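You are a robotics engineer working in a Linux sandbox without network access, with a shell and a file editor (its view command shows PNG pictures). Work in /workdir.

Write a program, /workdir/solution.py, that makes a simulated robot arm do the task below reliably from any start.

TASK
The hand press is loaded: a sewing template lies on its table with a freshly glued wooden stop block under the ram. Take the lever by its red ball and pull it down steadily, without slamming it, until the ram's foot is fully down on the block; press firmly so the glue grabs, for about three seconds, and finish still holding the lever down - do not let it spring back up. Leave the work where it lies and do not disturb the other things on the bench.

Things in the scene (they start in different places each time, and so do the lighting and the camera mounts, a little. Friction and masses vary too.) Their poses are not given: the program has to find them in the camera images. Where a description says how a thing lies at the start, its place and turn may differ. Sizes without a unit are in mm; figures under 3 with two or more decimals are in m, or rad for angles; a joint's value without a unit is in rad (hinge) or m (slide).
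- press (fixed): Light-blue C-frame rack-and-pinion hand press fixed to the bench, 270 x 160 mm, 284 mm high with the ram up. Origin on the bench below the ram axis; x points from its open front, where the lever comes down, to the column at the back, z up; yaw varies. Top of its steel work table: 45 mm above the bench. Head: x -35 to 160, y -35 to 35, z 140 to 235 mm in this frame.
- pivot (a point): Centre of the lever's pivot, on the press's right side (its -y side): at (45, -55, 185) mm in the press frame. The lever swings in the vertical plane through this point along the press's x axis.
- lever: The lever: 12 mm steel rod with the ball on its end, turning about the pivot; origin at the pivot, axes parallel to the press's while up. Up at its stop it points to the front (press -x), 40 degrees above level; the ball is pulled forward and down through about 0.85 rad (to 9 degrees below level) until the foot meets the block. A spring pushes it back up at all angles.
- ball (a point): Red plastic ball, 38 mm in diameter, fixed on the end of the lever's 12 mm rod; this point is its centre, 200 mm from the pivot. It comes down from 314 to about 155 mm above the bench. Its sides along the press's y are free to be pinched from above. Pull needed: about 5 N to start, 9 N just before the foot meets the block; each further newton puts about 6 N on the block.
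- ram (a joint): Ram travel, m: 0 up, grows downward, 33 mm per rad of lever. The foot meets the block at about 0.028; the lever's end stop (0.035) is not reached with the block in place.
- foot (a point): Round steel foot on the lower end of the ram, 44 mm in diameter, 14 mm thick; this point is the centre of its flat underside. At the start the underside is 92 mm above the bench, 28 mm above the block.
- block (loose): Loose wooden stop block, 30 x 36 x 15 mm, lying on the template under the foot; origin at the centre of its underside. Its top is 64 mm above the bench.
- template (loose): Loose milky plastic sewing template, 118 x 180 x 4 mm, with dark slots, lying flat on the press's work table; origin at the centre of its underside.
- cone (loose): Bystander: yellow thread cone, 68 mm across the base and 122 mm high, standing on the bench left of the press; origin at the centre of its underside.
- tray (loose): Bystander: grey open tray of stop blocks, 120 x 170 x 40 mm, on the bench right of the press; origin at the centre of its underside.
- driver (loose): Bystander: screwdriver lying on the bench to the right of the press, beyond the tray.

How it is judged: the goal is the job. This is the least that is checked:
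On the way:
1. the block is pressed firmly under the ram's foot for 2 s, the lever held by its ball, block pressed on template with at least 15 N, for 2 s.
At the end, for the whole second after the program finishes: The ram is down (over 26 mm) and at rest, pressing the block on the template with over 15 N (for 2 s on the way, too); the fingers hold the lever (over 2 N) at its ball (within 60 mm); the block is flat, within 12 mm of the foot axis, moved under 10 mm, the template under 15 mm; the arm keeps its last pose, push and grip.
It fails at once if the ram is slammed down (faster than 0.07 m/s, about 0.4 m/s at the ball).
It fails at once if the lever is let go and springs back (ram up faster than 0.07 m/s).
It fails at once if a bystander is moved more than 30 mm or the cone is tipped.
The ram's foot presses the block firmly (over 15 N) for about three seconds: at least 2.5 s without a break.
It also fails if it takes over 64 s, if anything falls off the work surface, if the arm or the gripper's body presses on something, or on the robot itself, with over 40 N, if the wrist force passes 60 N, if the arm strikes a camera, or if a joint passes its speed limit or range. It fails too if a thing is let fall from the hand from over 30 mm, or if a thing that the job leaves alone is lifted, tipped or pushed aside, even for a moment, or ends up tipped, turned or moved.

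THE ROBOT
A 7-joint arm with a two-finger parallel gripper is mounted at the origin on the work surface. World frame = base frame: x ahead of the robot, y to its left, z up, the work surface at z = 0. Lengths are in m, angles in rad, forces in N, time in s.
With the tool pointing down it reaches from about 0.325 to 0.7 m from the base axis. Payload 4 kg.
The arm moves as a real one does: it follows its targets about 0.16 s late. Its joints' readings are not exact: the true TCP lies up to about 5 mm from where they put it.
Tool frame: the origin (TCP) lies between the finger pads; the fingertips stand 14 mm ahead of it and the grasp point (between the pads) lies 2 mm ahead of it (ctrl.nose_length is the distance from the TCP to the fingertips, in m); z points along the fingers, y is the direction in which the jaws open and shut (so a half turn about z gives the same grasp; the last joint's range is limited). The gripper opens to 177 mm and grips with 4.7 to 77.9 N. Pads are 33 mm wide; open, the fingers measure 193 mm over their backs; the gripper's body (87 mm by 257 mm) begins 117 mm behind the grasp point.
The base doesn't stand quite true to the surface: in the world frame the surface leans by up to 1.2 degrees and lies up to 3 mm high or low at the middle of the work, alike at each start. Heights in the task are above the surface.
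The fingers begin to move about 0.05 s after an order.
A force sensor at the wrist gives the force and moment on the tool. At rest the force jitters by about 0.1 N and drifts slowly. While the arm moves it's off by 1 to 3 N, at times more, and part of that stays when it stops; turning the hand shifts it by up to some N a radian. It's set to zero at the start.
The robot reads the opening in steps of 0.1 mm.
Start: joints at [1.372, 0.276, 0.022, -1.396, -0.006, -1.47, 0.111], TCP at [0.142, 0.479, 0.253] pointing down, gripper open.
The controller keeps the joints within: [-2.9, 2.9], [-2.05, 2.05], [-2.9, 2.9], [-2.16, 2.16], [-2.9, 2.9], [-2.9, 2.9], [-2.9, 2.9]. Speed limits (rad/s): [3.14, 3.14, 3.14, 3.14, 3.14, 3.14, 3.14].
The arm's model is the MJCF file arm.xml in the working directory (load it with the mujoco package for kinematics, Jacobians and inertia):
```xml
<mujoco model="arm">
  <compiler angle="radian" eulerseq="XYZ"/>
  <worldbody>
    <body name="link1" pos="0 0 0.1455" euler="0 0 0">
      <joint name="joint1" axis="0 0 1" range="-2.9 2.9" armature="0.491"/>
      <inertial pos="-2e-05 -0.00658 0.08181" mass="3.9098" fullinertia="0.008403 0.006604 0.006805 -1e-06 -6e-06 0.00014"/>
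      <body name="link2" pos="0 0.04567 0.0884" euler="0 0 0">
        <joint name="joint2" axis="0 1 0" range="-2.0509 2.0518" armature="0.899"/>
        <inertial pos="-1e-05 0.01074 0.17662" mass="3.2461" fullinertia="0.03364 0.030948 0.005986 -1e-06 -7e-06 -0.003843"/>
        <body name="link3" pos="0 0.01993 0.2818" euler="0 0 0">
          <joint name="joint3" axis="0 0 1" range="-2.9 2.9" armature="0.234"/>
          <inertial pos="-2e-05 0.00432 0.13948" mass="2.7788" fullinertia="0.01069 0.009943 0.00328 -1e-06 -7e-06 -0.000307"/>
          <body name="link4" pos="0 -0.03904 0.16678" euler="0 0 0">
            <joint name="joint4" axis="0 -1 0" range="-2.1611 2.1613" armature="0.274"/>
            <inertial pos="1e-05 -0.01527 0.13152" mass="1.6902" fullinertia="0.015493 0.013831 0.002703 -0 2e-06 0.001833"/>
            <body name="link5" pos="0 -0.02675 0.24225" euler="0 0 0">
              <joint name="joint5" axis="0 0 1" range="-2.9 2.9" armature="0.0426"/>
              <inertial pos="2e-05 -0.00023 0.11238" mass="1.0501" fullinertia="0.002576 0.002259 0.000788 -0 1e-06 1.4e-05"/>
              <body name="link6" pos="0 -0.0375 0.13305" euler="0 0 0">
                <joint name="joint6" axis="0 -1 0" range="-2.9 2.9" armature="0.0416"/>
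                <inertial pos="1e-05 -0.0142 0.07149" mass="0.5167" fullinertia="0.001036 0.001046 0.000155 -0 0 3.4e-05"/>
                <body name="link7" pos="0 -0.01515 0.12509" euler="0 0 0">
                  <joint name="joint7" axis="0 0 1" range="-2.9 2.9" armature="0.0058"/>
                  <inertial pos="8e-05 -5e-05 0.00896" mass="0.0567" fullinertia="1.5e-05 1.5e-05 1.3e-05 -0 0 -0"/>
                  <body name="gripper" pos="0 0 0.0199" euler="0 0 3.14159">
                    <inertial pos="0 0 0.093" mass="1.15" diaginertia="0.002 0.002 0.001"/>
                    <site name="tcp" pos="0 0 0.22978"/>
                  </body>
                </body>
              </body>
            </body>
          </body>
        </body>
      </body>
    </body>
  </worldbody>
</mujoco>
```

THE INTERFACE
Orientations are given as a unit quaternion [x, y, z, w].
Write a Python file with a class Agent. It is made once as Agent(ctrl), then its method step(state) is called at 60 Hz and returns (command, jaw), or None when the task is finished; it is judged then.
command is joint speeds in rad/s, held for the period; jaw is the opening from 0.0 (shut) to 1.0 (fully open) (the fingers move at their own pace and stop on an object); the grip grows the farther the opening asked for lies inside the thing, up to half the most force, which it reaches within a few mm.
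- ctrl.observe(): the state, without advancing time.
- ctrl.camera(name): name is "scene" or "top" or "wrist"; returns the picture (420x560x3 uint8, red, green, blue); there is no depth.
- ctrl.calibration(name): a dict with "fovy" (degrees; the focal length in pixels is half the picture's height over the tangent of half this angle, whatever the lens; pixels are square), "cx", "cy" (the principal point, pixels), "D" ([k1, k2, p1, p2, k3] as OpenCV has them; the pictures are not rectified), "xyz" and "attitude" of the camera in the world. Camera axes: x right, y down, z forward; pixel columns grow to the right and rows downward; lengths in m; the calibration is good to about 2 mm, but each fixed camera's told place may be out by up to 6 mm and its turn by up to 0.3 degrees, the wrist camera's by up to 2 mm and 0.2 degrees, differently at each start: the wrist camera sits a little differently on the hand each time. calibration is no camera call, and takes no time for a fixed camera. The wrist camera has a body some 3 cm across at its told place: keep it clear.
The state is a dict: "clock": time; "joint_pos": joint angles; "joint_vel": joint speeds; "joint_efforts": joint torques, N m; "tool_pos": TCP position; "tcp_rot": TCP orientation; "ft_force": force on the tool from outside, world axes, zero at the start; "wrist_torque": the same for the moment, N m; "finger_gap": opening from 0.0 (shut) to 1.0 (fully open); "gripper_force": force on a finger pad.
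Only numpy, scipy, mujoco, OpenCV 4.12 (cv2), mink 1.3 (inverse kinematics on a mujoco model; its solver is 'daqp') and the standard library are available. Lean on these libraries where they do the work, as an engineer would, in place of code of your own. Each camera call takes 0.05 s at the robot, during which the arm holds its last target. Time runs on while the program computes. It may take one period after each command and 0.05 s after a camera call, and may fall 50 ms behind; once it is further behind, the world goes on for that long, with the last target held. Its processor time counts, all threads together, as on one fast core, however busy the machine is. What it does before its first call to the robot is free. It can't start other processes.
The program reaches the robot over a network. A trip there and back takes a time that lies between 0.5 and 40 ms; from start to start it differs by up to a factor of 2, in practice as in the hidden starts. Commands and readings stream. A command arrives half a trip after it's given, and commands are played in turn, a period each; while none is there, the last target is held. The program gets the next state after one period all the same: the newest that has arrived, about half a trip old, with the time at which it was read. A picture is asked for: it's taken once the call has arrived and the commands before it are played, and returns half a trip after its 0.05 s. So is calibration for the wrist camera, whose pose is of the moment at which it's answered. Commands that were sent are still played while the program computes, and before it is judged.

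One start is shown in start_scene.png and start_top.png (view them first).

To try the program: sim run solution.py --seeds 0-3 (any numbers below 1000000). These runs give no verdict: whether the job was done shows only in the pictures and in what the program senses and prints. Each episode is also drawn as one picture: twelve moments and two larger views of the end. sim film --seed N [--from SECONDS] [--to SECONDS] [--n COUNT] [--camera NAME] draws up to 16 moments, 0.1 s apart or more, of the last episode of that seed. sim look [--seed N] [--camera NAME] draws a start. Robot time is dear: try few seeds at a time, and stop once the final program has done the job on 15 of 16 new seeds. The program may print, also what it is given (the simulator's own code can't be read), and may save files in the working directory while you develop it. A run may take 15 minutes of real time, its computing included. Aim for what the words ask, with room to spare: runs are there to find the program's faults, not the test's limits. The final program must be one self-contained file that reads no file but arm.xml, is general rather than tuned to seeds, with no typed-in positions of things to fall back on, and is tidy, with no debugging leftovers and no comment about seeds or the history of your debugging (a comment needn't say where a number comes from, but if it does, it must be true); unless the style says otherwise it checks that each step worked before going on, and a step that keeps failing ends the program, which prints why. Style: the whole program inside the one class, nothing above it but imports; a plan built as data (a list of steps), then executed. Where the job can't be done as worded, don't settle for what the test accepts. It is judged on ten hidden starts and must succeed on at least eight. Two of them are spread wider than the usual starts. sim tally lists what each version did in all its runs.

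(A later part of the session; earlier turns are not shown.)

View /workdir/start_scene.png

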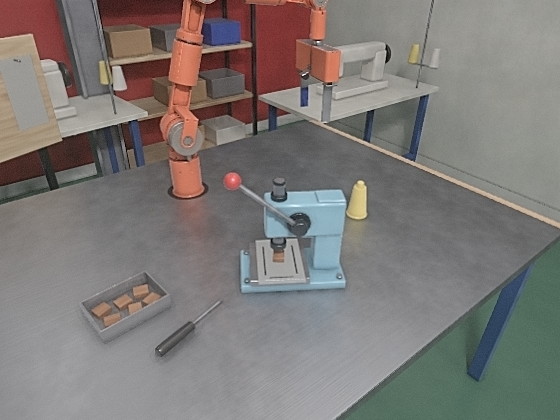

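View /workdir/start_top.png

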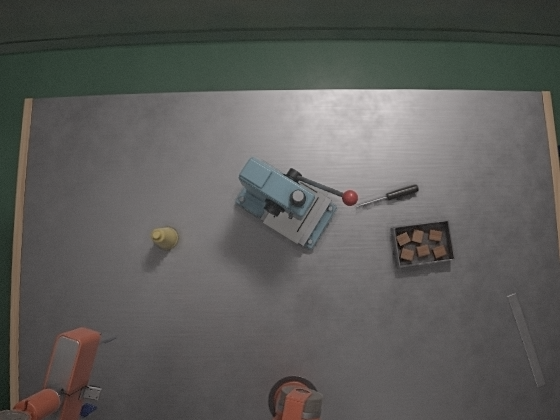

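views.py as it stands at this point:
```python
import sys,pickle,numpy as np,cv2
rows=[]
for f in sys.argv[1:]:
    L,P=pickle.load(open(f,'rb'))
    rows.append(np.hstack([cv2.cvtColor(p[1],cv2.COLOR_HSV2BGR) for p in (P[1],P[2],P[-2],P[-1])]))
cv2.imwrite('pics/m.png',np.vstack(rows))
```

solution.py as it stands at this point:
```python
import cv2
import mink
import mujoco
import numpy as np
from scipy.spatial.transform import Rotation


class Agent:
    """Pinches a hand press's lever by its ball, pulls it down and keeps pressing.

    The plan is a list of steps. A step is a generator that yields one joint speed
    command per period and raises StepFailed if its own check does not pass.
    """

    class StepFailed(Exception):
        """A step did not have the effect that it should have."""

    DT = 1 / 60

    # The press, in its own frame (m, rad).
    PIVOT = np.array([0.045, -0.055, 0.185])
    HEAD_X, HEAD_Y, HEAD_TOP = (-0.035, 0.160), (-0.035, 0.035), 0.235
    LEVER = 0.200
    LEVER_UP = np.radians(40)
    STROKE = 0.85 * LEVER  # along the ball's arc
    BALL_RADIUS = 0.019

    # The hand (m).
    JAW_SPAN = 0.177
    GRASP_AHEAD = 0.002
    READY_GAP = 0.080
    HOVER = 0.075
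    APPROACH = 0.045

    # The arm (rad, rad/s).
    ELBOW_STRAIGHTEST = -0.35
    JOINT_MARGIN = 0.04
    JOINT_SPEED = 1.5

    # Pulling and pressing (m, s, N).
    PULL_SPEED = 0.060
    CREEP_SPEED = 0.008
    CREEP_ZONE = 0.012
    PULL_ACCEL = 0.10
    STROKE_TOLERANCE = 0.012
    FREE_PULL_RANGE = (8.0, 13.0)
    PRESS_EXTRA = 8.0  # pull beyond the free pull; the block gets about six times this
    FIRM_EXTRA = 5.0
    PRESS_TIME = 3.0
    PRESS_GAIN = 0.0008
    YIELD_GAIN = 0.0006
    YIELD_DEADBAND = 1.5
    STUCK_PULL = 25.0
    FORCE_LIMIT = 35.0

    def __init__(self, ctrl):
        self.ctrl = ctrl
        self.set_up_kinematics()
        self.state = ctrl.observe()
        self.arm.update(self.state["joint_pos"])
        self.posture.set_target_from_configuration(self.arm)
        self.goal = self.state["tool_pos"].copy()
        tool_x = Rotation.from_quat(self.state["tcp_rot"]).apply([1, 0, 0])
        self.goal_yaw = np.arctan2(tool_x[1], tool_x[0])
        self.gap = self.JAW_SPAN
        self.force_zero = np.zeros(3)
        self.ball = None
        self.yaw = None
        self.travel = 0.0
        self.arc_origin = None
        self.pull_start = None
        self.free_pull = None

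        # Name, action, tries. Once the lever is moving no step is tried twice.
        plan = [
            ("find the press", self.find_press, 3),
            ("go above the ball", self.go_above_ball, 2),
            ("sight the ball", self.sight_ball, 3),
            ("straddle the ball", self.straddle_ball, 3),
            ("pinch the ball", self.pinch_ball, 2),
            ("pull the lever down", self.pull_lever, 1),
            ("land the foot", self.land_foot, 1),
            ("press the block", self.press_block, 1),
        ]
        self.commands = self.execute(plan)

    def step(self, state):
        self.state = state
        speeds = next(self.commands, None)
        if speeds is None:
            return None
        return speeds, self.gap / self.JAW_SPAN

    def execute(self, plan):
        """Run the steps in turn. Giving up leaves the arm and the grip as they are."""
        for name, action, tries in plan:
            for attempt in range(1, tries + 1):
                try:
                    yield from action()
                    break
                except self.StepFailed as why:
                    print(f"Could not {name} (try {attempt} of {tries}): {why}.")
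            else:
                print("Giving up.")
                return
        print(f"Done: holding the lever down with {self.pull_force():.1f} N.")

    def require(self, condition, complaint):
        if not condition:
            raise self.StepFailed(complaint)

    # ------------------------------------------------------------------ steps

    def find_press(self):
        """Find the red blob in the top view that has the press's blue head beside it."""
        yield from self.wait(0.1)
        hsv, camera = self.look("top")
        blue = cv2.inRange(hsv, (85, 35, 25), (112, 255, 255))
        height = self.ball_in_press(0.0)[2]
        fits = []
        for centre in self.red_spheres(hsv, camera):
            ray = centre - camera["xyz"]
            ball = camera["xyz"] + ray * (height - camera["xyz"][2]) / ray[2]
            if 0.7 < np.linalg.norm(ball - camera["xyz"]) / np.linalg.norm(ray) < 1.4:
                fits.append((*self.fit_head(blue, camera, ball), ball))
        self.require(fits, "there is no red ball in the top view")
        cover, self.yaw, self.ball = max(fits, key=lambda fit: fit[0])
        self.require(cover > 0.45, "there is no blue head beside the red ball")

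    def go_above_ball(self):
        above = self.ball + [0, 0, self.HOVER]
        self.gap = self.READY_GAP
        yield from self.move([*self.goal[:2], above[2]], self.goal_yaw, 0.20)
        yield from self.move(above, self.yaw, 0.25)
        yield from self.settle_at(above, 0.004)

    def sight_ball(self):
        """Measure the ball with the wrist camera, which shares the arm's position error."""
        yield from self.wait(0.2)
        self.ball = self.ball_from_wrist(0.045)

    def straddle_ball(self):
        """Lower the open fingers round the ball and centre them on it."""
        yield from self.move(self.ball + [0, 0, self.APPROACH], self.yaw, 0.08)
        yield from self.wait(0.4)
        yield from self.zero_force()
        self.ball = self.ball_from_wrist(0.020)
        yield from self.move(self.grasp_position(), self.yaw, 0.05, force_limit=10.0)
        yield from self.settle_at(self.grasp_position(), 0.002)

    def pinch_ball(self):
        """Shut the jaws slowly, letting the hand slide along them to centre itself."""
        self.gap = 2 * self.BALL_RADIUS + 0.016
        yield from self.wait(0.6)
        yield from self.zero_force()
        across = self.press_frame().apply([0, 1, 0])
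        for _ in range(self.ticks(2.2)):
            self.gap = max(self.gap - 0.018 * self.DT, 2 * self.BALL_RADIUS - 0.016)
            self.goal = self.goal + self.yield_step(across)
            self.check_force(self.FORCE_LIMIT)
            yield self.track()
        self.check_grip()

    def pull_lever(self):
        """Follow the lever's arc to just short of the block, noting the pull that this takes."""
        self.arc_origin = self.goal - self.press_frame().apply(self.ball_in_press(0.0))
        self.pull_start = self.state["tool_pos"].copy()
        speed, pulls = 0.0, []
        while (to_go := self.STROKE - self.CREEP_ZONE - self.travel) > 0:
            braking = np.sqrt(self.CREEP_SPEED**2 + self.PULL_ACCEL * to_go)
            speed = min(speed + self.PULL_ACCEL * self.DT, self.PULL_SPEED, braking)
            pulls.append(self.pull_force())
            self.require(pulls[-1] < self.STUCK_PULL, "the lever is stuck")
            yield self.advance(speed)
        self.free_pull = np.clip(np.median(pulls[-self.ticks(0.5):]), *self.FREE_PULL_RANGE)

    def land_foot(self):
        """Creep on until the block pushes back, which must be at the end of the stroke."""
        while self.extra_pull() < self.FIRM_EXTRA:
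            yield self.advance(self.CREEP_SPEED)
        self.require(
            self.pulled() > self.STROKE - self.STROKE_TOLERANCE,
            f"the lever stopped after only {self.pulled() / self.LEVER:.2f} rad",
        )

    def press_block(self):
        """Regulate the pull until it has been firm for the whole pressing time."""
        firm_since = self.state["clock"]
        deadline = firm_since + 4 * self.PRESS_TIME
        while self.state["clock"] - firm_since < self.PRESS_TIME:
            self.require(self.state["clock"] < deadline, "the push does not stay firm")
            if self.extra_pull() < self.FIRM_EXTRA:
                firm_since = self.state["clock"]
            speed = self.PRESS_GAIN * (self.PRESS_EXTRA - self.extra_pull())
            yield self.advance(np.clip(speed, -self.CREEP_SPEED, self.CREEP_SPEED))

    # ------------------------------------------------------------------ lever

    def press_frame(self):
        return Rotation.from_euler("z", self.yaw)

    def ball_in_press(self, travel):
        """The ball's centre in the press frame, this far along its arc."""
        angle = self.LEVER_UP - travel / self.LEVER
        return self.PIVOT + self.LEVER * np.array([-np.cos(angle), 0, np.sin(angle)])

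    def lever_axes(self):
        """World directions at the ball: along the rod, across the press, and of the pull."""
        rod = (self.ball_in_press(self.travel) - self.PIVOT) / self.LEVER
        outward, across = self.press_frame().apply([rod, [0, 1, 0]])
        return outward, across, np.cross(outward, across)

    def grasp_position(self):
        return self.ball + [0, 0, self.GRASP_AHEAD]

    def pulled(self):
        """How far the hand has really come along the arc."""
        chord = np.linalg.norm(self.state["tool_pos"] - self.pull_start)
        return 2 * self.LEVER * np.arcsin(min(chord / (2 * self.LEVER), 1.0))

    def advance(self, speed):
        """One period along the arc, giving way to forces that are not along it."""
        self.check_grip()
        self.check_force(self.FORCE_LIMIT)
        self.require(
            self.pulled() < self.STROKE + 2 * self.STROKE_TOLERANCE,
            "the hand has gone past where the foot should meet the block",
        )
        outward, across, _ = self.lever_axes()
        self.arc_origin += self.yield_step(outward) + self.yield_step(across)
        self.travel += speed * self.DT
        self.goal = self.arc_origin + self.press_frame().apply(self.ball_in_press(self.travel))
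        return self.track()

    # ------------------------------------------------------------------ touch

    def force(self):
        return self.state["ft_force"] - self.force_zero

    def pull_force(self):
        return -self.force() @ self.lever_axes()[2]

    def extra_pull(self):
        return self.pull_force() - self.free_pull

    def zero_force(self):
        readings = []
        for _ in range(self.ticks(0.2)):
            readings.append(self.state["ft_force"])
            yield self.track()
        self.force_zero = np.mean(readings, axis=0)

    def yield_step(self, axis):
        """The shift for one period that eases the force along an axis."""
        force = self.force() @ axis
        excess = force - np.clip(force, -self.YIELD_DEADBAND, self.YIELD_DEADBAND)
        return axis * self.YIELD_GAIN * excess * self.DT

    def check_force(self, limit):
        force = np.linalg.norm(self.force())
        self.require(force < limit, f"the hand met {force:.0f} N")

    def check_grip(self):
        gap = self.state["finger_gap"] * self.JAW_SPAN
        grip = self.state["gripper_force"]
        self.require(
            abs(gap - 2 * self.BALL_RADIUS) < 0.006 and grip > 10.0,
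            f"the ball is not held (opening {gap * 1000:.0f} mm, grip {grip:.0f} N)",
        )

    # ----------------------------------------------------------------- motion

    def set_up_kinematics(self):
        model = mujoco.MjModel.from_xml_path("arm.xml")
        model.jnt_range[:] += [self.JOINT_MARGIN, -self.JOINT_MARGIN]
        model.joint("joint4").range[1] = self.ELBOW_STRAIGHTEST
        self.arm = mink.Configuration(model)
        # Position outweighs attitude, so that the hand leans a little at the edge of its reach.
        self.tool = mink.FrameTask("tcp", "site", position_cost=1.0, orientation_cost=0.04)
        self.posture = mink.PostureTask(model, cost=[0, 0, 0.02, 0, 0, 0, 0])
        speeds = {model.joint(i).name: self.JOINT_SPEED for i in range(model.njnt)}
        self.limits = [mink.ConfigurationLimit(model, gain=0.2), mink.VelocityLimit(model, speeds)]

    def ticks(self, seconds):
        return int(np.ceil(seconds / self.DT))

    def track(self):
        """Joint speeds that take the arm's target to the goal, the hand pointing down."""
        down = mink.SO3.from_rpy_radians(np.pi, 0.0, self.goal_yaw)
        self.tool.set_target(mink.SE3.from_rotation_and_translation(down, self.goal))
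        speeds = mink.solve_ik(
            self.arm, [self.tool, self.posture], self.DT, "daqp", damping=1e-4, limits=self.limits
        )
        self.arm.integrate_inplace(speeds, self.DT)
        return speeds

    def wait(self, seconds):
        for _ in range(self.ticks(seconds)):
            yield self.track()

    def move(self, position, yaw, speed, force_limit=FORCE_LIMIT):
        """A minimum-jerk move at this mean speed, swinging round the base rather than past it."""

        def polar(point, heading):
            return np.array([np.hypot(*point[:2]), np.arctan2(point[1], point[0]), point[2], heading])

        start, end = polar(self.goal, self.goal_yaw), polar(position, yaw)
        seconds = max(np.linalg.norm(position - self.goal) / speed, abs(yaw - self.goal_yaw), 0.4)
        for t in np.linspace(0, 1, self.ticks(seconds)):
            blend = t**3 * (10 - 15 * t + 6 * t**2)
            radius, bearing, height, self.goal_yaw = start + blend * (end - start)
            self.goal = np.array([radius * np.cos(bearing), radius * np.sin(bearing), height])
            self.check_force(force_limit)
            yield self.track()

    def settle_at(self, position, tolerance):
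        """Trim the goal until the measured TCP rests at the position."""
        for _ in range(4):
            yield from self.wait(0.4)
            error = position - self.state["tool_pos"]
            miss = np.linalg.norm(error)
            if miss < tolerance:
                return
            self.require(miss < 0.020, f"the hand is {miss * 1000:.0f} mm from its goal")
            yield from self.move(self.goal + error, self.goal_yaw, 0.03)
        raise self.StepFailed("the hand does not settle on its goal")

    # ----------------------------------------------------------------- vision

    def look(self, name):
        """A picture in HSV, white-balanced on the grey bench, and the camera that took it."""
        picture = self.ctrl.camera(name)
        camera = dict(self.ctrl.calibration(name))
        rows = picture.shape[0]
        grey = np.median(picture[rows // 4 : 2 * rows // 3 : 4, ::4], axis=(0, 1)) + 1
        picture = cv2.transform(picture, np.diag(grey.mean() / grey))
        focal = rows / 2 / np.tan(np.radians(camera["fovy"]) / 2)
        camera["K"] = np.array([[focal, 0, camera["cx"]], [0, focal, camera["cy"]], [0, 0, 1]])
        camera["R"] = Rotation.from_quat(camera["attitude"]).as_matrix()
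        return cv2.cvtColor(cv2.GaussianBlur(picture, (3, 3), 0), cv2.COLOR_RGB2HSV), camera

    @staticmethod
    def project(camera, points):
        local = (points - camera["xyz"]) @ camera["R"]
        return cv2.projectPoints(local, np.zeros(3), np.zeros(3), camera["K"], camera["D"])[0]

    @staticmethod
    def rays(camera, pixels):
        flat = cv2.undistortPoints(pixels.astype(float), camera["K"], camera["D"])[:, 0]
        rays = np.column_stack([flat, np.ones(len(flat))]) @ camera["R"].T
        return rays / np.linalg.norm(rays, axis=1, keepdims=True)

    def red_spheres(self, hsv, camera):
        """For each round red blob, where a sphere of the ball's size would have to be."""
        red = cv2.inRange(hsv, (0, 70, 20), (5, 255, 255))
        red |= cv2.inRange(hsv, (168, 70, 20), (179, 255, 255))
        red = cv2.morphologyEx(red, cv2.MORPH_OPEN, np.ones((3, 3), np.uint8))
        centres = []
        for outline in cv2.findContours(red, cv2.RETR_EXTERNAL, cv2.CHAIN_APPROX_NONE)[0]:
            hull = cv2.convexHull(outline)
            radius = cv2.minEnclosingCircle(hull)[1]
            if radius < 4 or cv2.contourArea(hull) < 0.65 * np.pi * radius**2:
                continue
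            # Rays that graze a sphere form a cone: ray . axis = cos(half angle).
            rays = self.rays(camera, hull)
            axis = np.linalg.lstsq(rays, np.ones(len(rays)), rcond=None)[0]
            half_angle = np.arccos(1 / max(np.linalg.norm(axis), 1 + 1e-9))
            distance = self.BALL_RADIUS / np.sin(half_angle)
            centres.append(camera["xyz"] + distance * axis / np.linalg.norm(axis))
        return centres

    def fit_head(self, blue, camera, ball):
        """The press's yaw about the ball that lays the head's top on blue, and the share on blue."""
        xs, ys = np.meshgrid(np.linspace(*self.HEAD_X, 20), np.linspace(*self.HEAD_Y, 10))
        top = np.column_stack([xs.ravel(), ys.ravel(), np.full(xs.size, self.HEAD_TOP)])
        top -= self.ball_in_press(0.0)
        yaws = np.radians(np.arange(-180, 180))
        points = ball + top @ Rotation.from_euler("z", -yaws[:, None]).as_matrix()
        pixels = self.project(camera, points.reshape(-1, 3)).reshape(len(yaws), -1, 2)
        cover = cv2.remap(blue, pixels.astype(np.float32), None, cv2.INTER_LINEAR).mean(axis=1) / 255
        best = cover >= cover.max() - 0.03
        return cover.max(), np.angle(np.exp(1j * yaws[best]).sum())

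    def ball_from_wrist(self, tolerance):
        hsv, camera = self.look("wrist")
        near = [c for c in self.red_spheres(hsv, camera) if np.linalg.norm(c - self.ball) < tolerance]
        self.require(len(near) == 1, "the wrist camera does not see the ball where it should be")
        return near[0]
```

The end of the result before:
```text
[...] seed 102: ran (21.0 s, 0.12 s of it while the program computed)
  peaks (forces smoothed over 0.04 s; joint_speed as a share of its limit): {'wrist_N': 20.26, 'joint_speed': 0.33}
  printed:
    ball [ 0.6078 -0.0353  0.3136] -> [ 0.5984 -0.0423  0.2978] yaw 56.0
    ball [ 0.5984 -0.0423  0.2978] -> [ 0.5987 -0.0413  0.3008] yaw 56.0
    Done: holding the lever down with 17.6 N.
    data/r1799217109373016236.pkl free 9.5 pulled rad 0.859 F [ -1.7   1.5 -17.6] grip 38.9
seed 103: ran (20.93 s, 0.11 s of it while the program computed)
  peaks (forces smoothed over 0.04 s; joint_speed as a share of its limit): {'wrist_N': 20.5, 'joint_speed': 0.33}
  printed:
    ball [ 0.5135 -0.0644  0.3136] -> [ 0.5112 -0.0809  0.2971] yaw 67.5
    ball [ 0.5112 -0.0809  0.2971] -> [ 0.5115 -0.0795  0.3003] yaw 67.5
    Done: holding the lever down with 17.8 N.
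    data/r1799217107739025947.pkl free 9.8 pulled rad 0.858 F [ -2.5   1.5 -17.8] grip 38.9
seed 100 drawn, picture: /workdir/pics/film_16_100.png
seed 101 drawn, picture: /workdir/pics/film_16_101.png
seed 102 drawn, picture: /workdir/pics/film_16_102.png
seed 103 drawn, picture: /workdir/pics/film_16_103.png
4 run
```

```bash
cd /workdir; python views.py $(ls data/r*|tail -4)
```

View /workdir/pics/m.png

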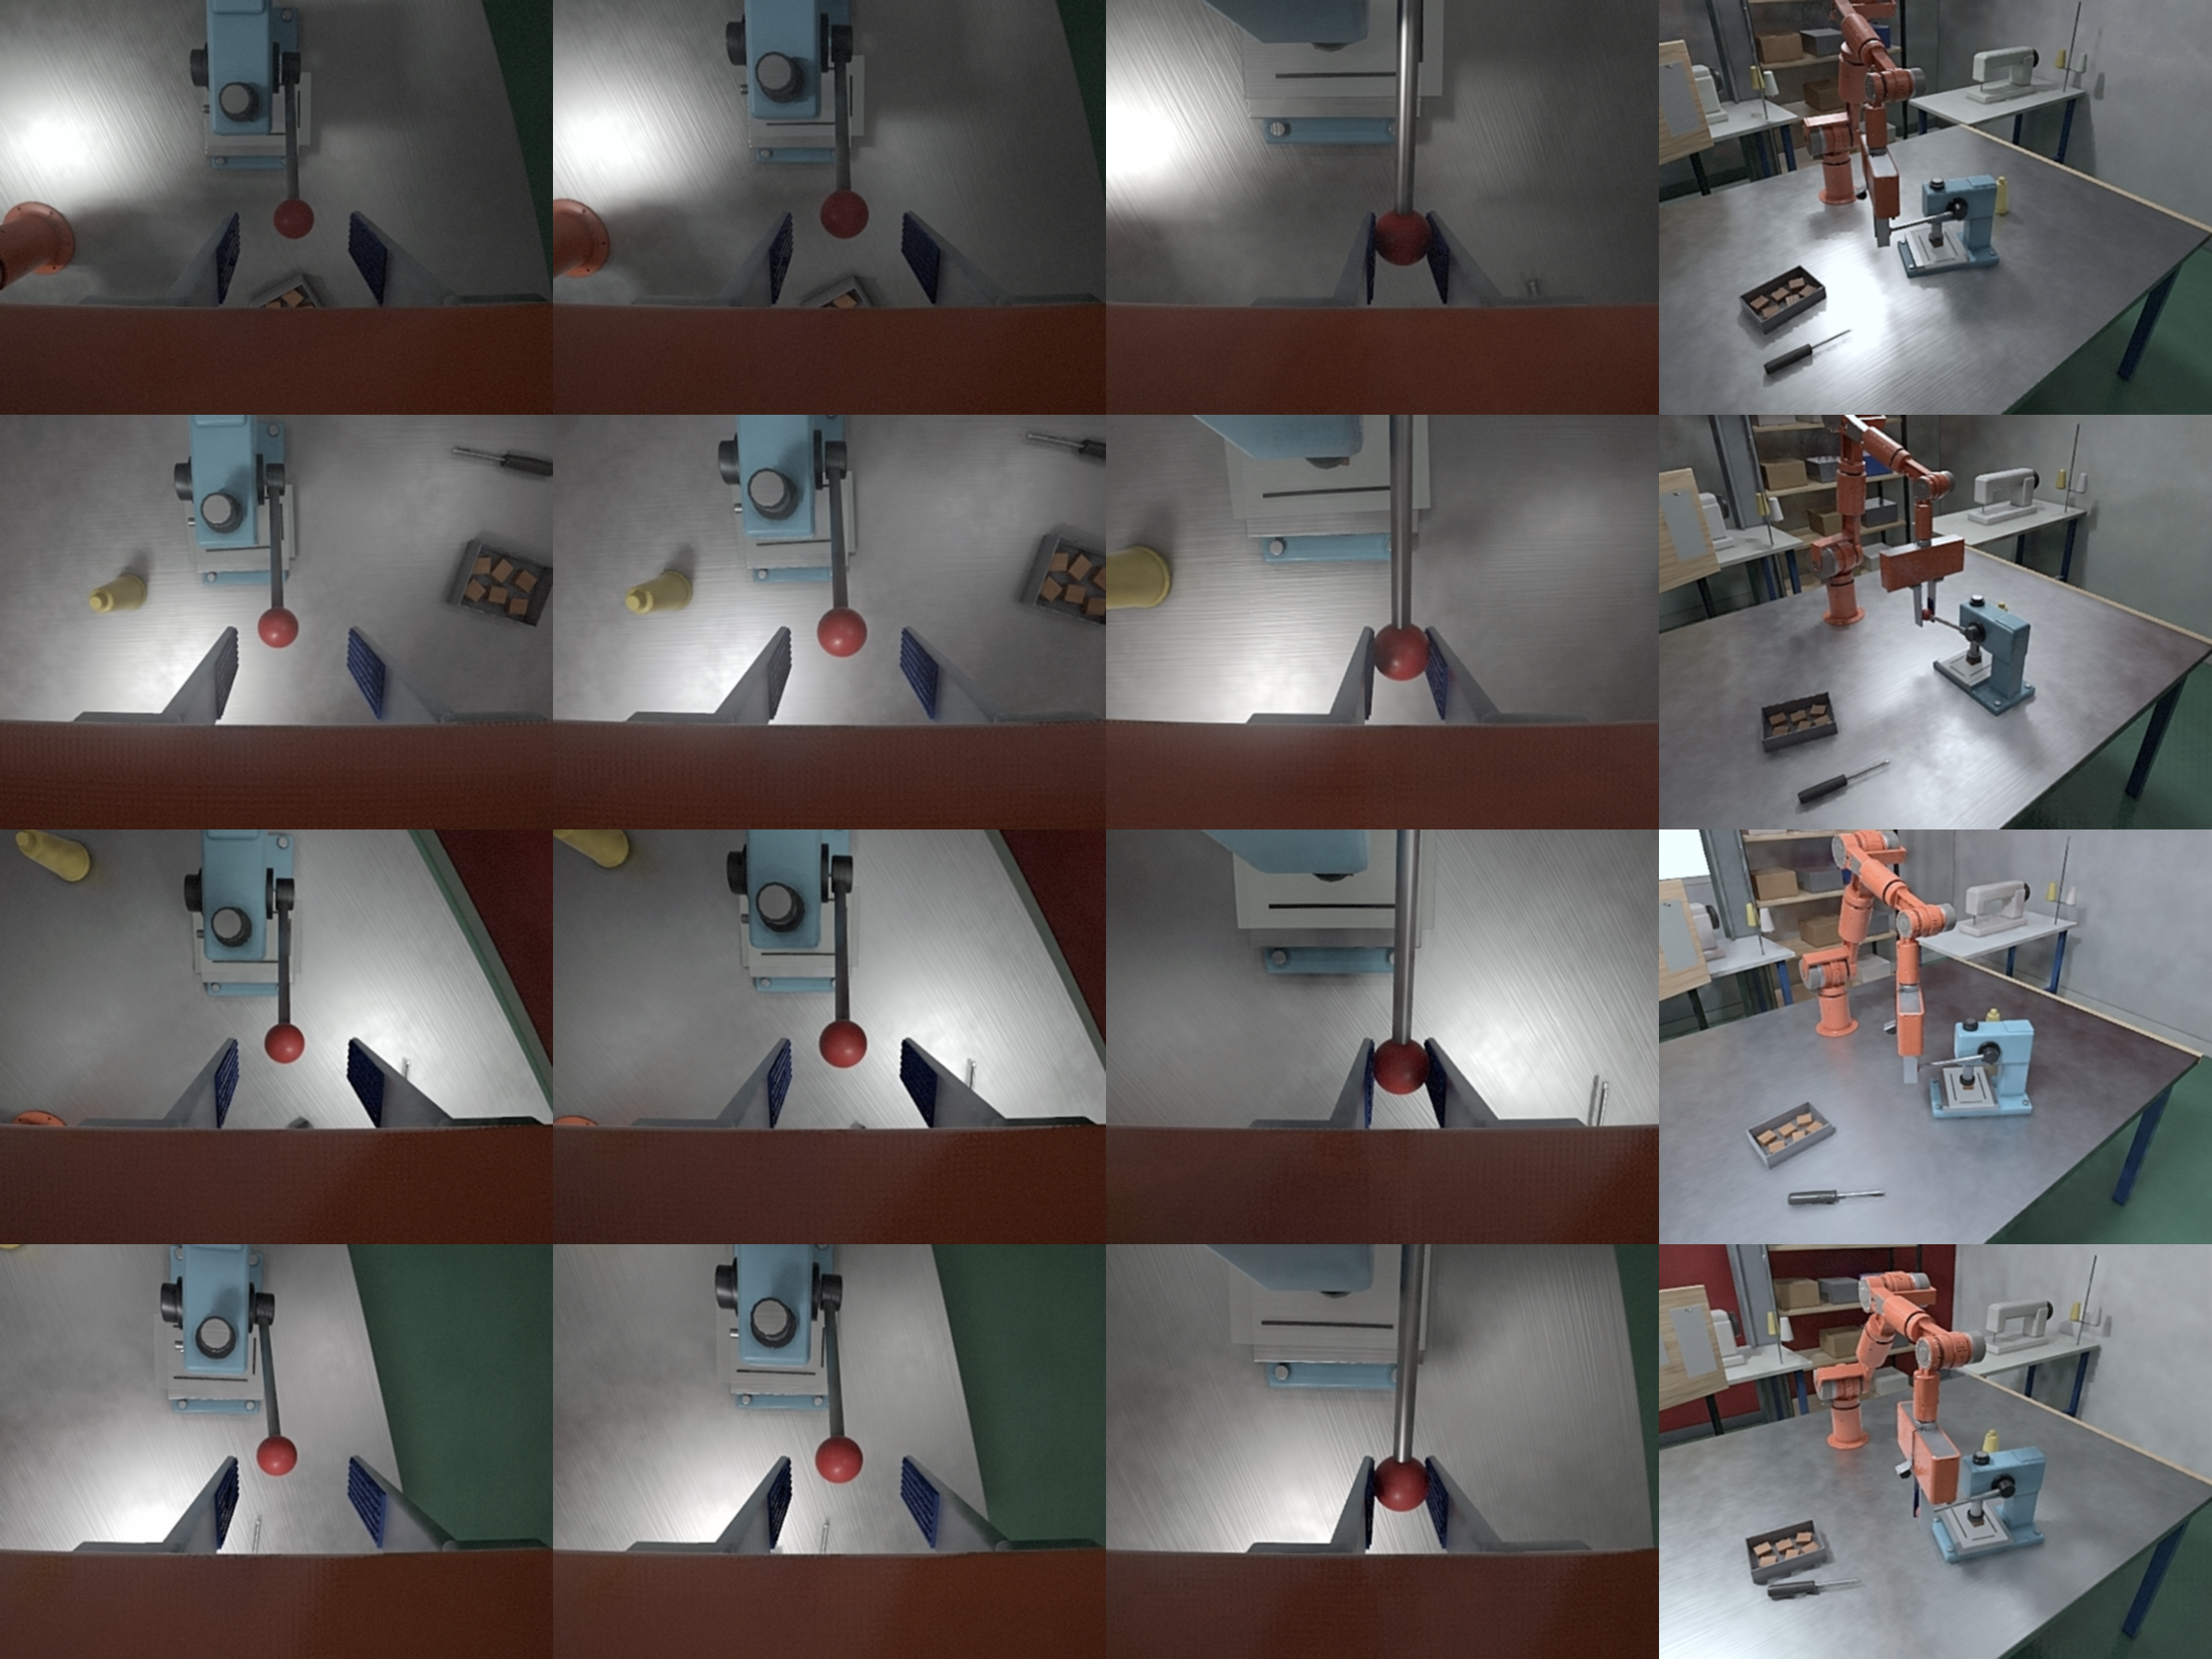

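```bash
cd /workdir; python - <<'E'
s=open('solution.py').read()
a='''        print(f"Done: holding the lever down with {self.pull_force():.1f} N.")
'''
assert a in s
s=s.replace(a,'''        print(
            f"Done: the lever is {self.pulled() / self.LEVER:.3f} rad down and held with "
            f"{self.pull_force():.1f} N, {self.extra_pull():.1f} N more than it took to move it."
        )
''')
s=s.replace('"""Measure the ball with the wrist camera, which shares the arm\'s position error."""','"""Measure the ball from the hand, so that the arm\'s own position error cancels."""')
open('solution.py','w').write(s)
E
sed -n 1,200p solution.py; sim run solution.py --seeds 200-207
```

```text
import cv2
import mink
import mujoco
import numpy as np
from scipy.spatial.transform import Rotation


class Agent:
    """Pinches a hand press's lever by its ball, pulls it down and keeps pressing.

    The plan is a list of steps. A step is a generator that yields one joint speed
    command per period and raises StepFailed if its own check does not pass.
    """

    class StepFailed(Exception):
        """A step did not have the effect that it should have."""

    DT = 1 / 60

    # The press, in its own frame (m, rad).
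    PIVOT = np.array([0.045, -0.055, 0.185])
    HEAD_X, HEAD_Y, HEAD_TOP = (-0.035, 0.160), (-0.035, 0.035), 0.235
    LEVER = 0.200
    LEVER_UP = np.radians(40)
    STROKE = 0.85 * LEVER  # along the ball's arc
    BALL_RADIUS = 0.019

    # The hand (m).
    JAW_SPAN = 0.177
    GRASP_AHEAD = 0.002
    READY_GAP = 0.080
    HOVER = 0.075
    APPROACH = 0.045

    # The arm (rad, rad/s).
    ELBOW_STRAIGHTEST = -0.35
    JOINT_MARGIN = 0.04
    JOINT_SPEED = 1.5

    # Pulling and pressing (m, s, N).
    PULL_SPEED = 0.060
    CREEP_SPEED = 0.008
    CREEP_ZONE = 0.012
    PULL_ACCEL = 0.10
    STROKE_TOLERANCE = 0.012
    FREE_PULL_RANGE = (8.0, 13.0)
    PRESS_EXTRA = 8.0  # pull beyond the free pull; the block gets about six times this
    FIRM_EXTRA = 5.0
    PRESS_TIME = 3.0
    PRESS_GAIN = 0.0008
    YIELD_GAIN = 0.0006
    YIELD_DEADBAND = 1.5
    STUCK_PULL = 25.0
    FORCE_LIMIT = 35.0

    def __init__(self, ctrl):
        self.ctrl = ctrl
        self.set_up_kinematics()
        self.state = ctrl.observe()
        self.arm.update(self.state["joint_pos"])
        self.posture.set_target_from_configuration(self.arm)
        self.goal = self.state["tool_pos"].copy()
        tool_x = Rotation.from_quat(self.state["tcp_rot"]).apply([1, 0, 0])
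        self.goal_yaw = np.arctan2(tool_x[1], tool_x[0])
        self.gap = self.JAW_SPAN
        self.force_zero = np.zeros(3)
        self.ball = None
        self.yaw = None
        self.travel = 0.0
        self.arc_origin = None
        self.pull_start = None
        self.free_pull = None

        # Name, action, tries. Once the lever is moving no step is tried twice.
        plan = [
            ("find the press", self.find_press, 3),
            ("go above the ball", self.go_above_ball, 2),
            ("sight the ball", self.sight_ball, 3),
            ("straddle the ball", self.straddle_ball, 3),
            ("pinch the ball", self.pinch_ball, 2),
            ("pull the lever down", self.pull_lever, 1),
            ("land the foot", self.land_foot, 1),
            ("press the block", self.press_block, 1),
        ]
        self.commands = self.execute(plan)

    def step(self, state):
        self.state = state
        speeds = next(self.commands, None)
        if speeds is None:
            return None
        return speeds, self.gap / self.JAW_SPAN

    def execute(self, plan):
        """Run the steps in turn. Giving up leaves the arm and the grip as they are."""
        for name, action, tries in plan:
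            for attempt in range(1, tries + 1):
                try:
                    yield from action()
                    break
                except self.StepFailed as why:
                    print(f"Could not {name} (try {attempt} of {tries}): {why}.")
            else:
                print("Giving up.")
                return
        print(
            f"Done: the lever is {self.pulled() / self.LEVER:.3f} rad down and held with "
            f"{self.pull_force():.1f} N, {self.extra_pull():.1f} N more than it took to move it."
        )

    def require(self, condition, complaint):
        if not condition:
            raise self.StepFailed(complaint)

    # ------------------------------------------------------------------ steps

    def find_press(self):
        """Find the red blob in the top view that has the press's blue head beside it."""
        yield from self.wait(0.1)
        hsv, camera = self.look("top")
        blue = cv2.inRange(hsv, (85, 35, 25), (112, 255, 255))
        height = self.ball_in_press(0.0)[2]
        fits = []
        for centre in self.red_spheres(hsv, camera):
            ray = centre - camera["xyz"]
            ball = camera["xyz"] + ray * (height - camera["xyz"][2]) / ray[2]
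            if 0.7 < np.linalg.norm(ball - camera["xyz"]) / np.linalg.norm(ray) < 1.4:
                fits.append((*self.fit_head(blue, camera, ball), ball))
        self.require(fits, "there is no red ball in the top view")
        cover, self.yaw, self.ball = max(fits, key=lambda fit: fit[0])
        self.require(cover > 0.45, "there is no blue head beside the red ball")

    def go_above_ball(self):
        above = self.ball + [0, 0, self.HOVER]
        self.gap = self.READY_GAP
        yield from self.move([*self.goal[:2], above[2]], self.goal_yaw, 0.20)
        yield from self.move(above, self.yaw, 0.25)
        yield from self.settle_at(above, 0.004)

    def sight_ball(self):
        """Measure the ball from the hand, so that the arm's own position error cancels."""
        yield from self.wait(0.2)
        self.ball = self.ball_from_wrist(0.045)

    def straddle_ball(self):
        """Lower the open fingers round the ball and centre them on it."""
        yield from self.move(self.ball + [0, 0, self.APPROACH], self.yaw, 0.08)
        yield from self.wait(0.4)
        yield from self.zero_force()
        self.ball = self.ball_from_wrist(0.020)
        yield from self.move(self.grasp_position(), self.yaw, 0.05, force_limit=10.0)
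        yield from self.settle_at(self.grasp_position(), 0.002)

    def pinch_ball(self):
        """Shut the jaws slowly, letting the hand slide along them to centre itself."""
        self.gap = 2 * self.BALL_RADIUS + 0.016
        yield from self.wait(0.6)
        yield from self.zero_force()
        across = self.press_frame().apply([0, 1, 0])
        for _ in range(self.ticks(2.2)):
            self.gap = max(self.gap - 0.018 * self.DT, 2 * self.BALL_RADIUS - 0.016)
            self.goal = self.goal + self.yield_step(across)
            self.check_force(self.FORCE_LIMIT)
            yield self.track()
        self.check_grip()

    def pull_lever(self):
        """Follow the lever's arc to just short of the block, noting the pull that this takes."""
        self.arc_origin = self.goal - self.press_frame().apply(self.ball_in_press(0.0))
        self.pull_start = self.state["tool_pos"].copy()
        speed, pulls = 0.0, []
        while (to_go := self.STROKE - self.CREEP_ZONE - self.travel) > 0:
            braking = np.sqrt(self.CREEP_SPEED**2 + self.PULL_ACCEL * to_go)
            speed = min(speed + self.PULL_ACCEL * self.DT, self.PULL_SPEED, braking)
            pulls.append(self.pull_force())
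            self.require(pulls[-1] < self.STUCK_PULL, "the lever is stuck")
            yield self.advance(speed)
        self.free_pull = np.clip(np.median(pulls[-self.ticks(0.5):]), *self.FREE_PULL_RANGE)

    def land_foot(self):
        """Creep on until the block pushes back, which must be at the end of the stroke."""
        while self.extra_pull() < self.FIRM_EXTRA:
            yield self.advance(self.CREEP_SPEED)
        self.require(
            self.pulled() > self.STROKE - self.STROKE_TOLERANCE,
            f"the lever stopped after only {self.pulled() / self.LEVER:.2f} rad",
        )

    def press_block(self):
        """Regulate the pull until it has been firm for the whole pressing time."""
        firm_since = self.state["clock"]
        deadline = firm_since + 4 * self.PRESS_TIME
        while self.state["clock"] - firm_since < self.PRESS_TIME:
            self.require(self.state["clock"] < deadline, "the push does not stay firm")
            if self.extra_pull() < self.FIRM_EXTRA:
                firm_since = self.state["clock"]
            speed = self.PRESS_GAIN * (self.PRESS_EXTRA - self.extra_pull())
            yield self.advance(np.clip(speed, -self.CREEP_SPEED, self.CREEP_SPEED))

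    # ------------------------------------------------------------------ lever
seed 200: ran (20.34 s, 0.06 s of it while the program computed)
  peaks (forces smoothed over 0.04 s; joint_speed as a share of its limit): {'wrist_N': 19.57, 'joint_speed': 0.33}
  printed:
    Done: the lever is 0.856 rad down and held with 17.4 N, 7.9 N more than it took to move it.
seed 201: ran (20.21 s, 0.06 s of it while the program computed)
  peaks (forces smoothed over 0.04 s; joint_speed as a share of its limit): {'wrist_N': 20.29, 'joint_speed': 0.33}
  printed:
    Done: the lever is 0.856 rad down and held with 18.0 N, 7.9 N more than it took to move it.
seed 202: ran (22.36 s, 0.06 s of it while the program computed)
  peaks (forces smoothed over 0.04 s; joint_speed as a share of its limit): {'wrist_N': 21.39, 'joint_speed': 0.34}
  printed:
    Done: the lever is 0.857 rad down and held with 17.4 N, 7.5 N more than it took to move it.
seed 203: ran (21.04 s, 0.06 s of it while the program computed)
  peaks (forces smoothed over 0.04 s; joint_speed as a share of its limit): {'wrist_N': 19.91, 'joint_speed': 0.33}
  printed:
    Done: the lever is 0.859 rad down and held with 17.6 N, 7.9 N more than it took to move it.
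seed 204: ran (20.17 s, 0.05 s of it while the program computed)
  peaks (forces smoothed over 0.04 s; joint_speed as a share of its limit): {'wrist_N': 19.3, 'joint_speed': 0.33}
  printed:
    Done: the lever is 0.857 rad down and held with 18.4 N, 8.8 N more than it took to move it.
seed 205: ran (20.15 s)
  peaks (forces smoothed over 0.04 s; joint_speed as a share of its limit): {'wrist_N': 20.36, 'joint_speed': 0.34}
  printed:
    Done: the lever is 0.856 rad down and held with 17.3 N, 7.5 N more than it took to move it.
seed 206: ran (20.92 s)
  peaks (forces smoothed over 0.04 s; joint_speed as a share of its limit): {'wrist_N': 20.38, 'joint_speed': 0.33}
  printed:
    Done: the lever is 0.858 rad down and held with 17.5 N, 7.9 N more than it took to move it.
seed 207: ran (20.12 s, 0.05 s of it while the program computed)
  peaks (forces smoothed over 0.04 s; joint_speed as a share of its limit): {'wrist_N': 19.99, 'joint_speed': 0.33}
  printed:
    Done: the lever is 0.855 rad down and held with 17.0 N, 7.4 N more than it took to move it.
seed 200 drawn, picture: /workdir/pics/film_24_200.png
seed 201 drawn, picture: /workdir/pics/film_24_201.png
seed 202 drawn, picture: /workdir/pics/film_24_202.png
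seed 203 drawn, picture: /workdir/pics/film_24_203.png
seed 204 drawn, picture: /workdir/pics/film_24_204.png
seed 205 drawn, picture: /workdir/pics/film_24_205.png
seed 206 drawn, picture: /workdir/pics/film_24_206.png
seed 207 drawn, picture: /workdir/pics/film_24_207.png
8 run
```

```bash
cd /workdir; sim run solution.py --seeds 208-215 | grep -v drawn; sim tally; python - <<'E'
import cv2,glob,numpy as np
T=[]
for s in range(200,216):
    im=cv2.imread(glob.glob(f'pics/film_*_{s}.png')[0])
    a=im[0:225,0:300];b=im[450:675,900:1200];w=cv2.resize(im[675:,0:600],(300,225),interpolation=cv2.INTER_AREA)
    T.append(np.hstack([a,b,w]))
cv2.imwrite('pics/m.png',np.vstack([np.hstack(T[2*r:2*r+2]) for r in range(8)]))
E
sim film --seed 202 --from 15 --to 22.3 --n 6 --camera scene
```

View /workdir/pics/m.png

```text
seed 208: ran (21.06 s, 0.06 s of it while the program computed)
  peaks (forces smoothed over 0.04 s; joint_speed as a share of its limit): {'wrist_N': 20.44, 'joint_speed': 0.33}
  printed:
    Done: the lever is 0.858 rad down and held with 17.5 N, 7.7 N more than it took to move it.
seed 209: ran (20.12 s, 0.06 s of it while the program computed)
  peaks (forces smoothed over 0.04 s; joint_speed as a share of its limit): {'wrist_N': 19.89, 'joint_speed': 0.33}
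  printed:
    Done: the lever is 0.857 rad down and held with 18.4 N, 8.3 N more than it took to move it.
seed 210: ran (20.63 s, 0.06 s of it while the program computed)
  peaks (forces smoothed over 0.04 s; joint_speed as a share of its limit): {'wrist_N': 19.96, 'joint_speed': 0.33}
  printed:
    Done: the lever is 0.856 rad down and held with 17.8 N, 8.0 N more than it took to move it.
seed 211: ran (20.66 s, 0.06 s of it while the program computed)
  peaks (forces smoothed over 0.04 s; joint_speed as a share of its limit): {'wrist_N': 20.27, 'joint_speed': 0.33}
  printed:
    Done: the lever is 0.856 rad down and held with 17.7 N, 7.9 N more than it took to move it.
seed 212: ran (20.82 s, 0.05 s of it while the program computed)
  peaks (forces smoothed over 0.04 s; joint_speed as a share of its limit): {'wrist_N': 20.2, 'joint_speed': 0.33}
  printed:
    Done: the lever is 0.857 rad down and held with 17.3 N, 7.7 N more than it took to move it.
seed 213: ran (20.73 s)
  peaks (forces smoothed over 0.04 s; joint_speed as a share of its limit): {'wrist_N': 19.63, 'joint_speed': 0.33}
  printed:
    Done: the lever is 0.856 rad down and held with 17.4 N, 7.9 N more than it took to move it.
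seed 214: ran (20.52 s, 0.07 s of it while the program computed)
  peaks (forces smoothed over 0.04 s; joint_speed as a share of its limit): {'wrist_N': 20.23, 'joint_speed': 0.33}
  printed:
    Done: the lever is 0.859 rad down and held with 17.1 N, 7.7 N more than it took to move it.
seed 215: ran (20.92 s, 0.05 s of it while the program computed)
  peaks (forces smoothed over 0.04 s; joint_speed as a share of its limit): {'wrist_N': 20.7, 'joint_speed': 0.33}
  printed:
    Done: the lever is 0.857 rad down and held with 17.8 N, 8.0 N more than it took to move it.
8 run
version 1, probe.py: 8 runs, on seeds 0-7; peak wrist force 0 N, highest fall 0 mm, largest shift of a thing to be left alone 0 mm
version 2, dev.py: 1 runs, on seeds 0; peak wrist force 20 N, highest fall 0 mm, largest shift of a thing to be left alone 0 mm
version 3, dev.py: 3 runs, on seeds 1-2,5; peak wrist force 21 N, highest fall 0 mm, largest shift of a thing to be left alone 0 mm
version 4, dev.py: 4 runs, on seeds 100-103; peak wrist force 21 N, highest fall 0 mm, largest shift of a thing to be left alone 0 mm
version 5, solution.py as it stands: 16 runs, on seeds 200-215; peak wrist force 21 N, highest fall 0 mm, largest shift of a thing to be left alone 0 mm
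picture: /workdir/pics/part_0_202.png
```

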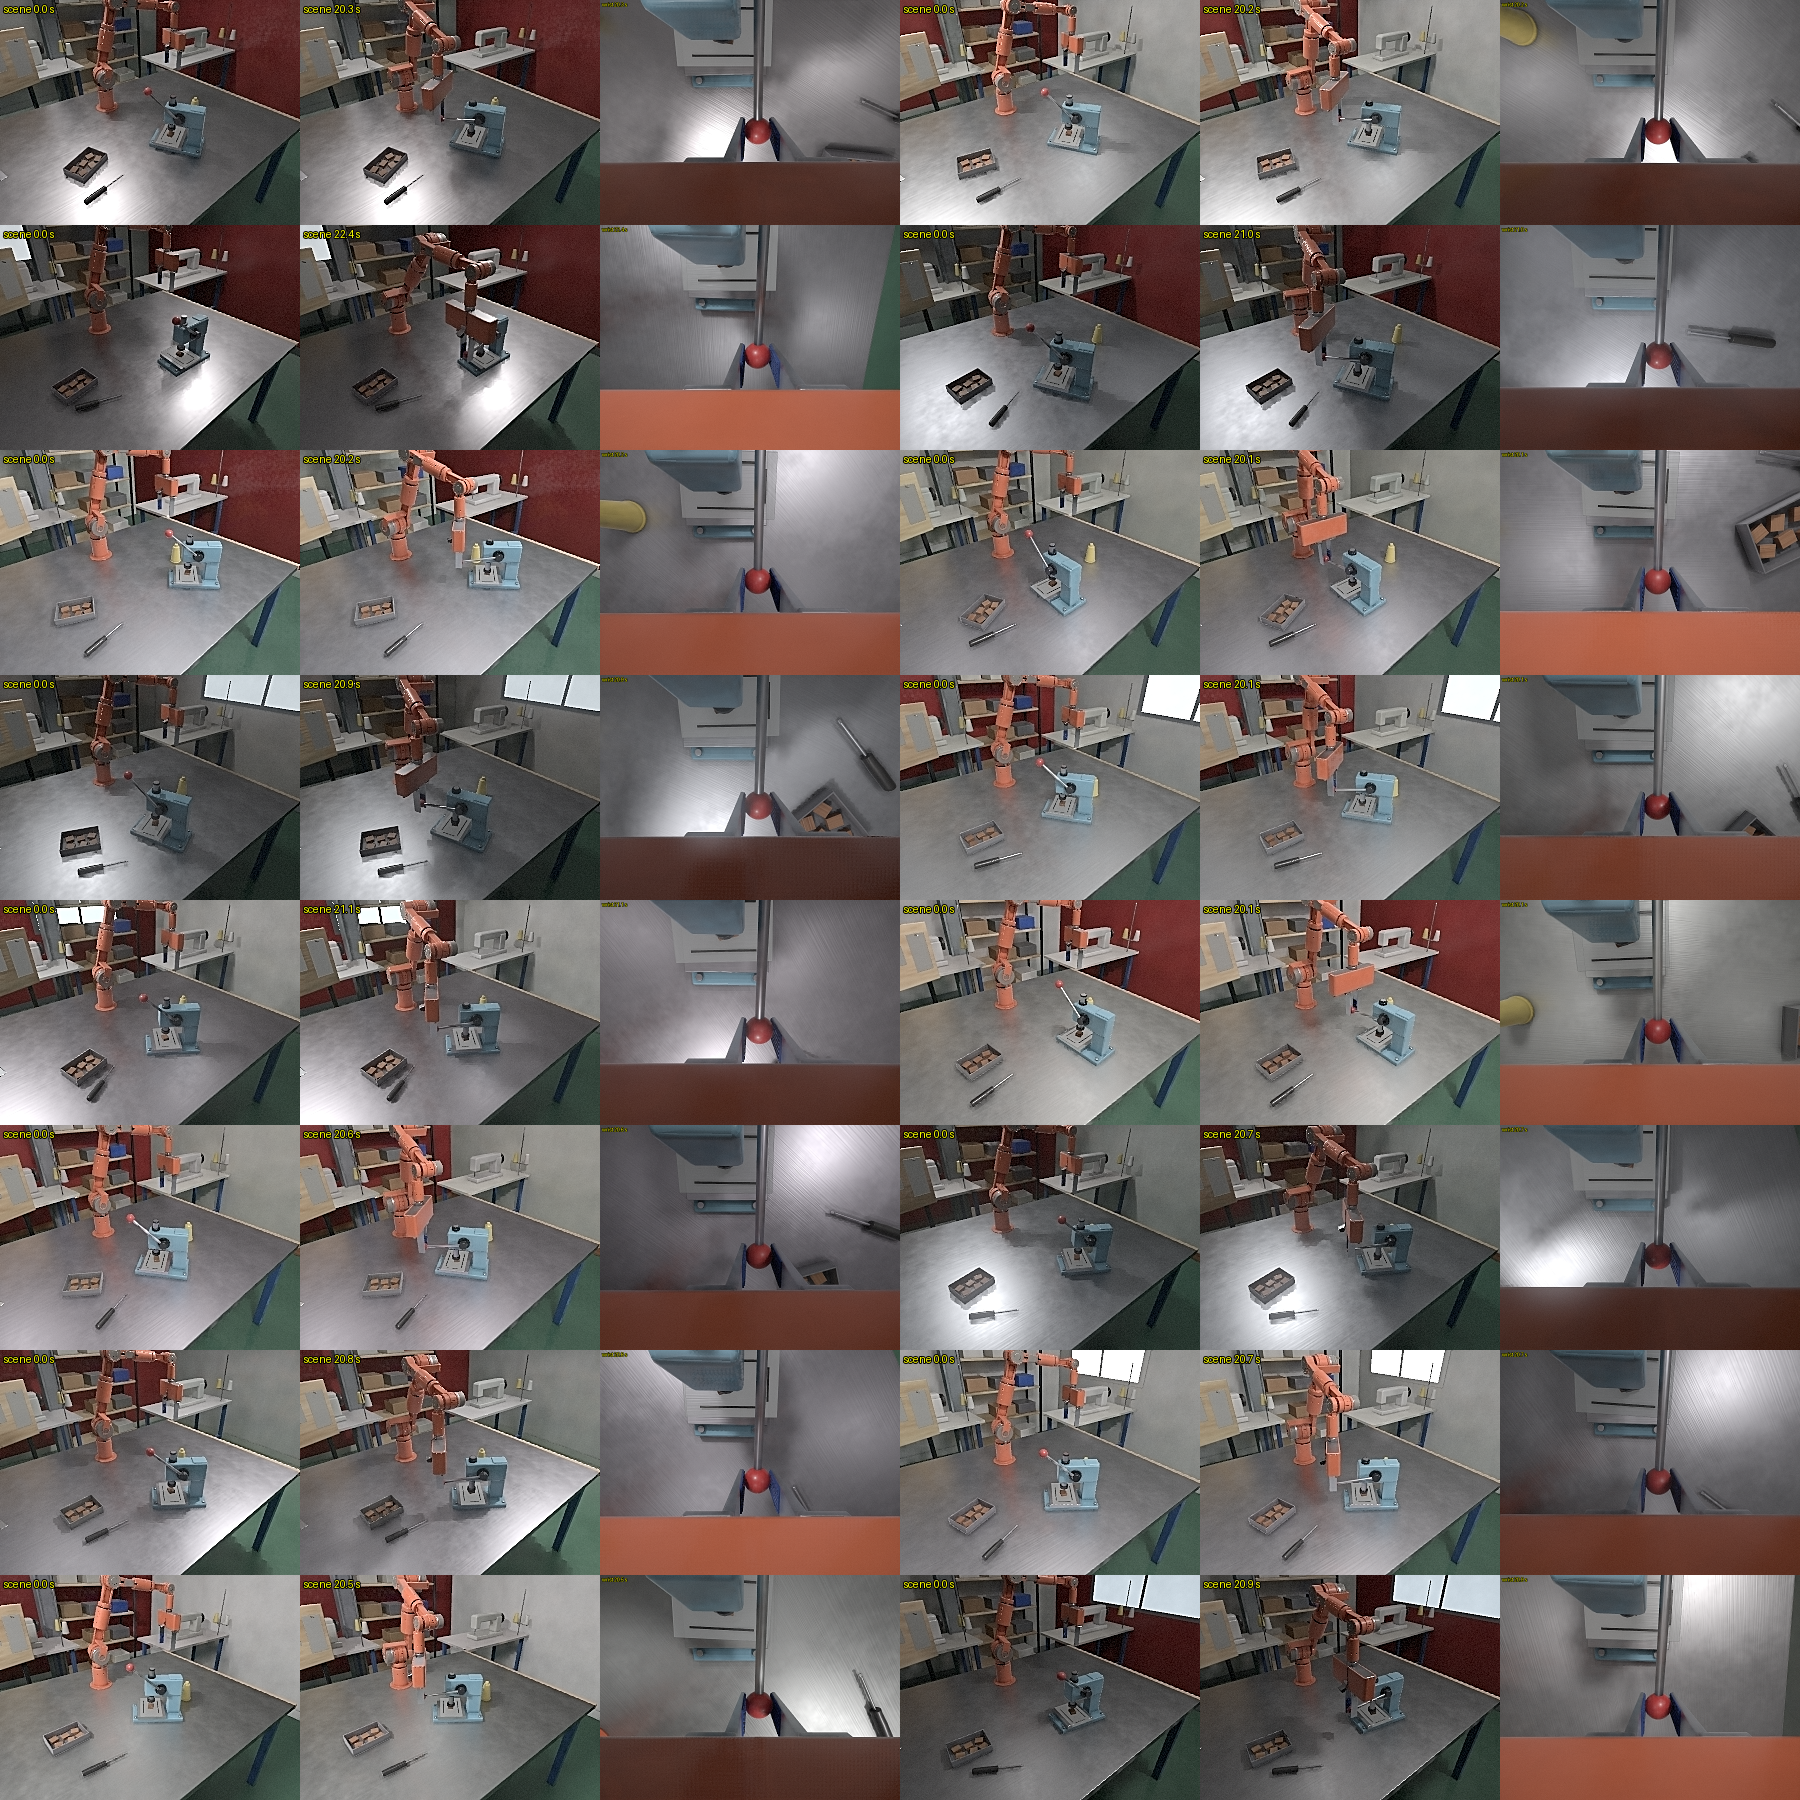

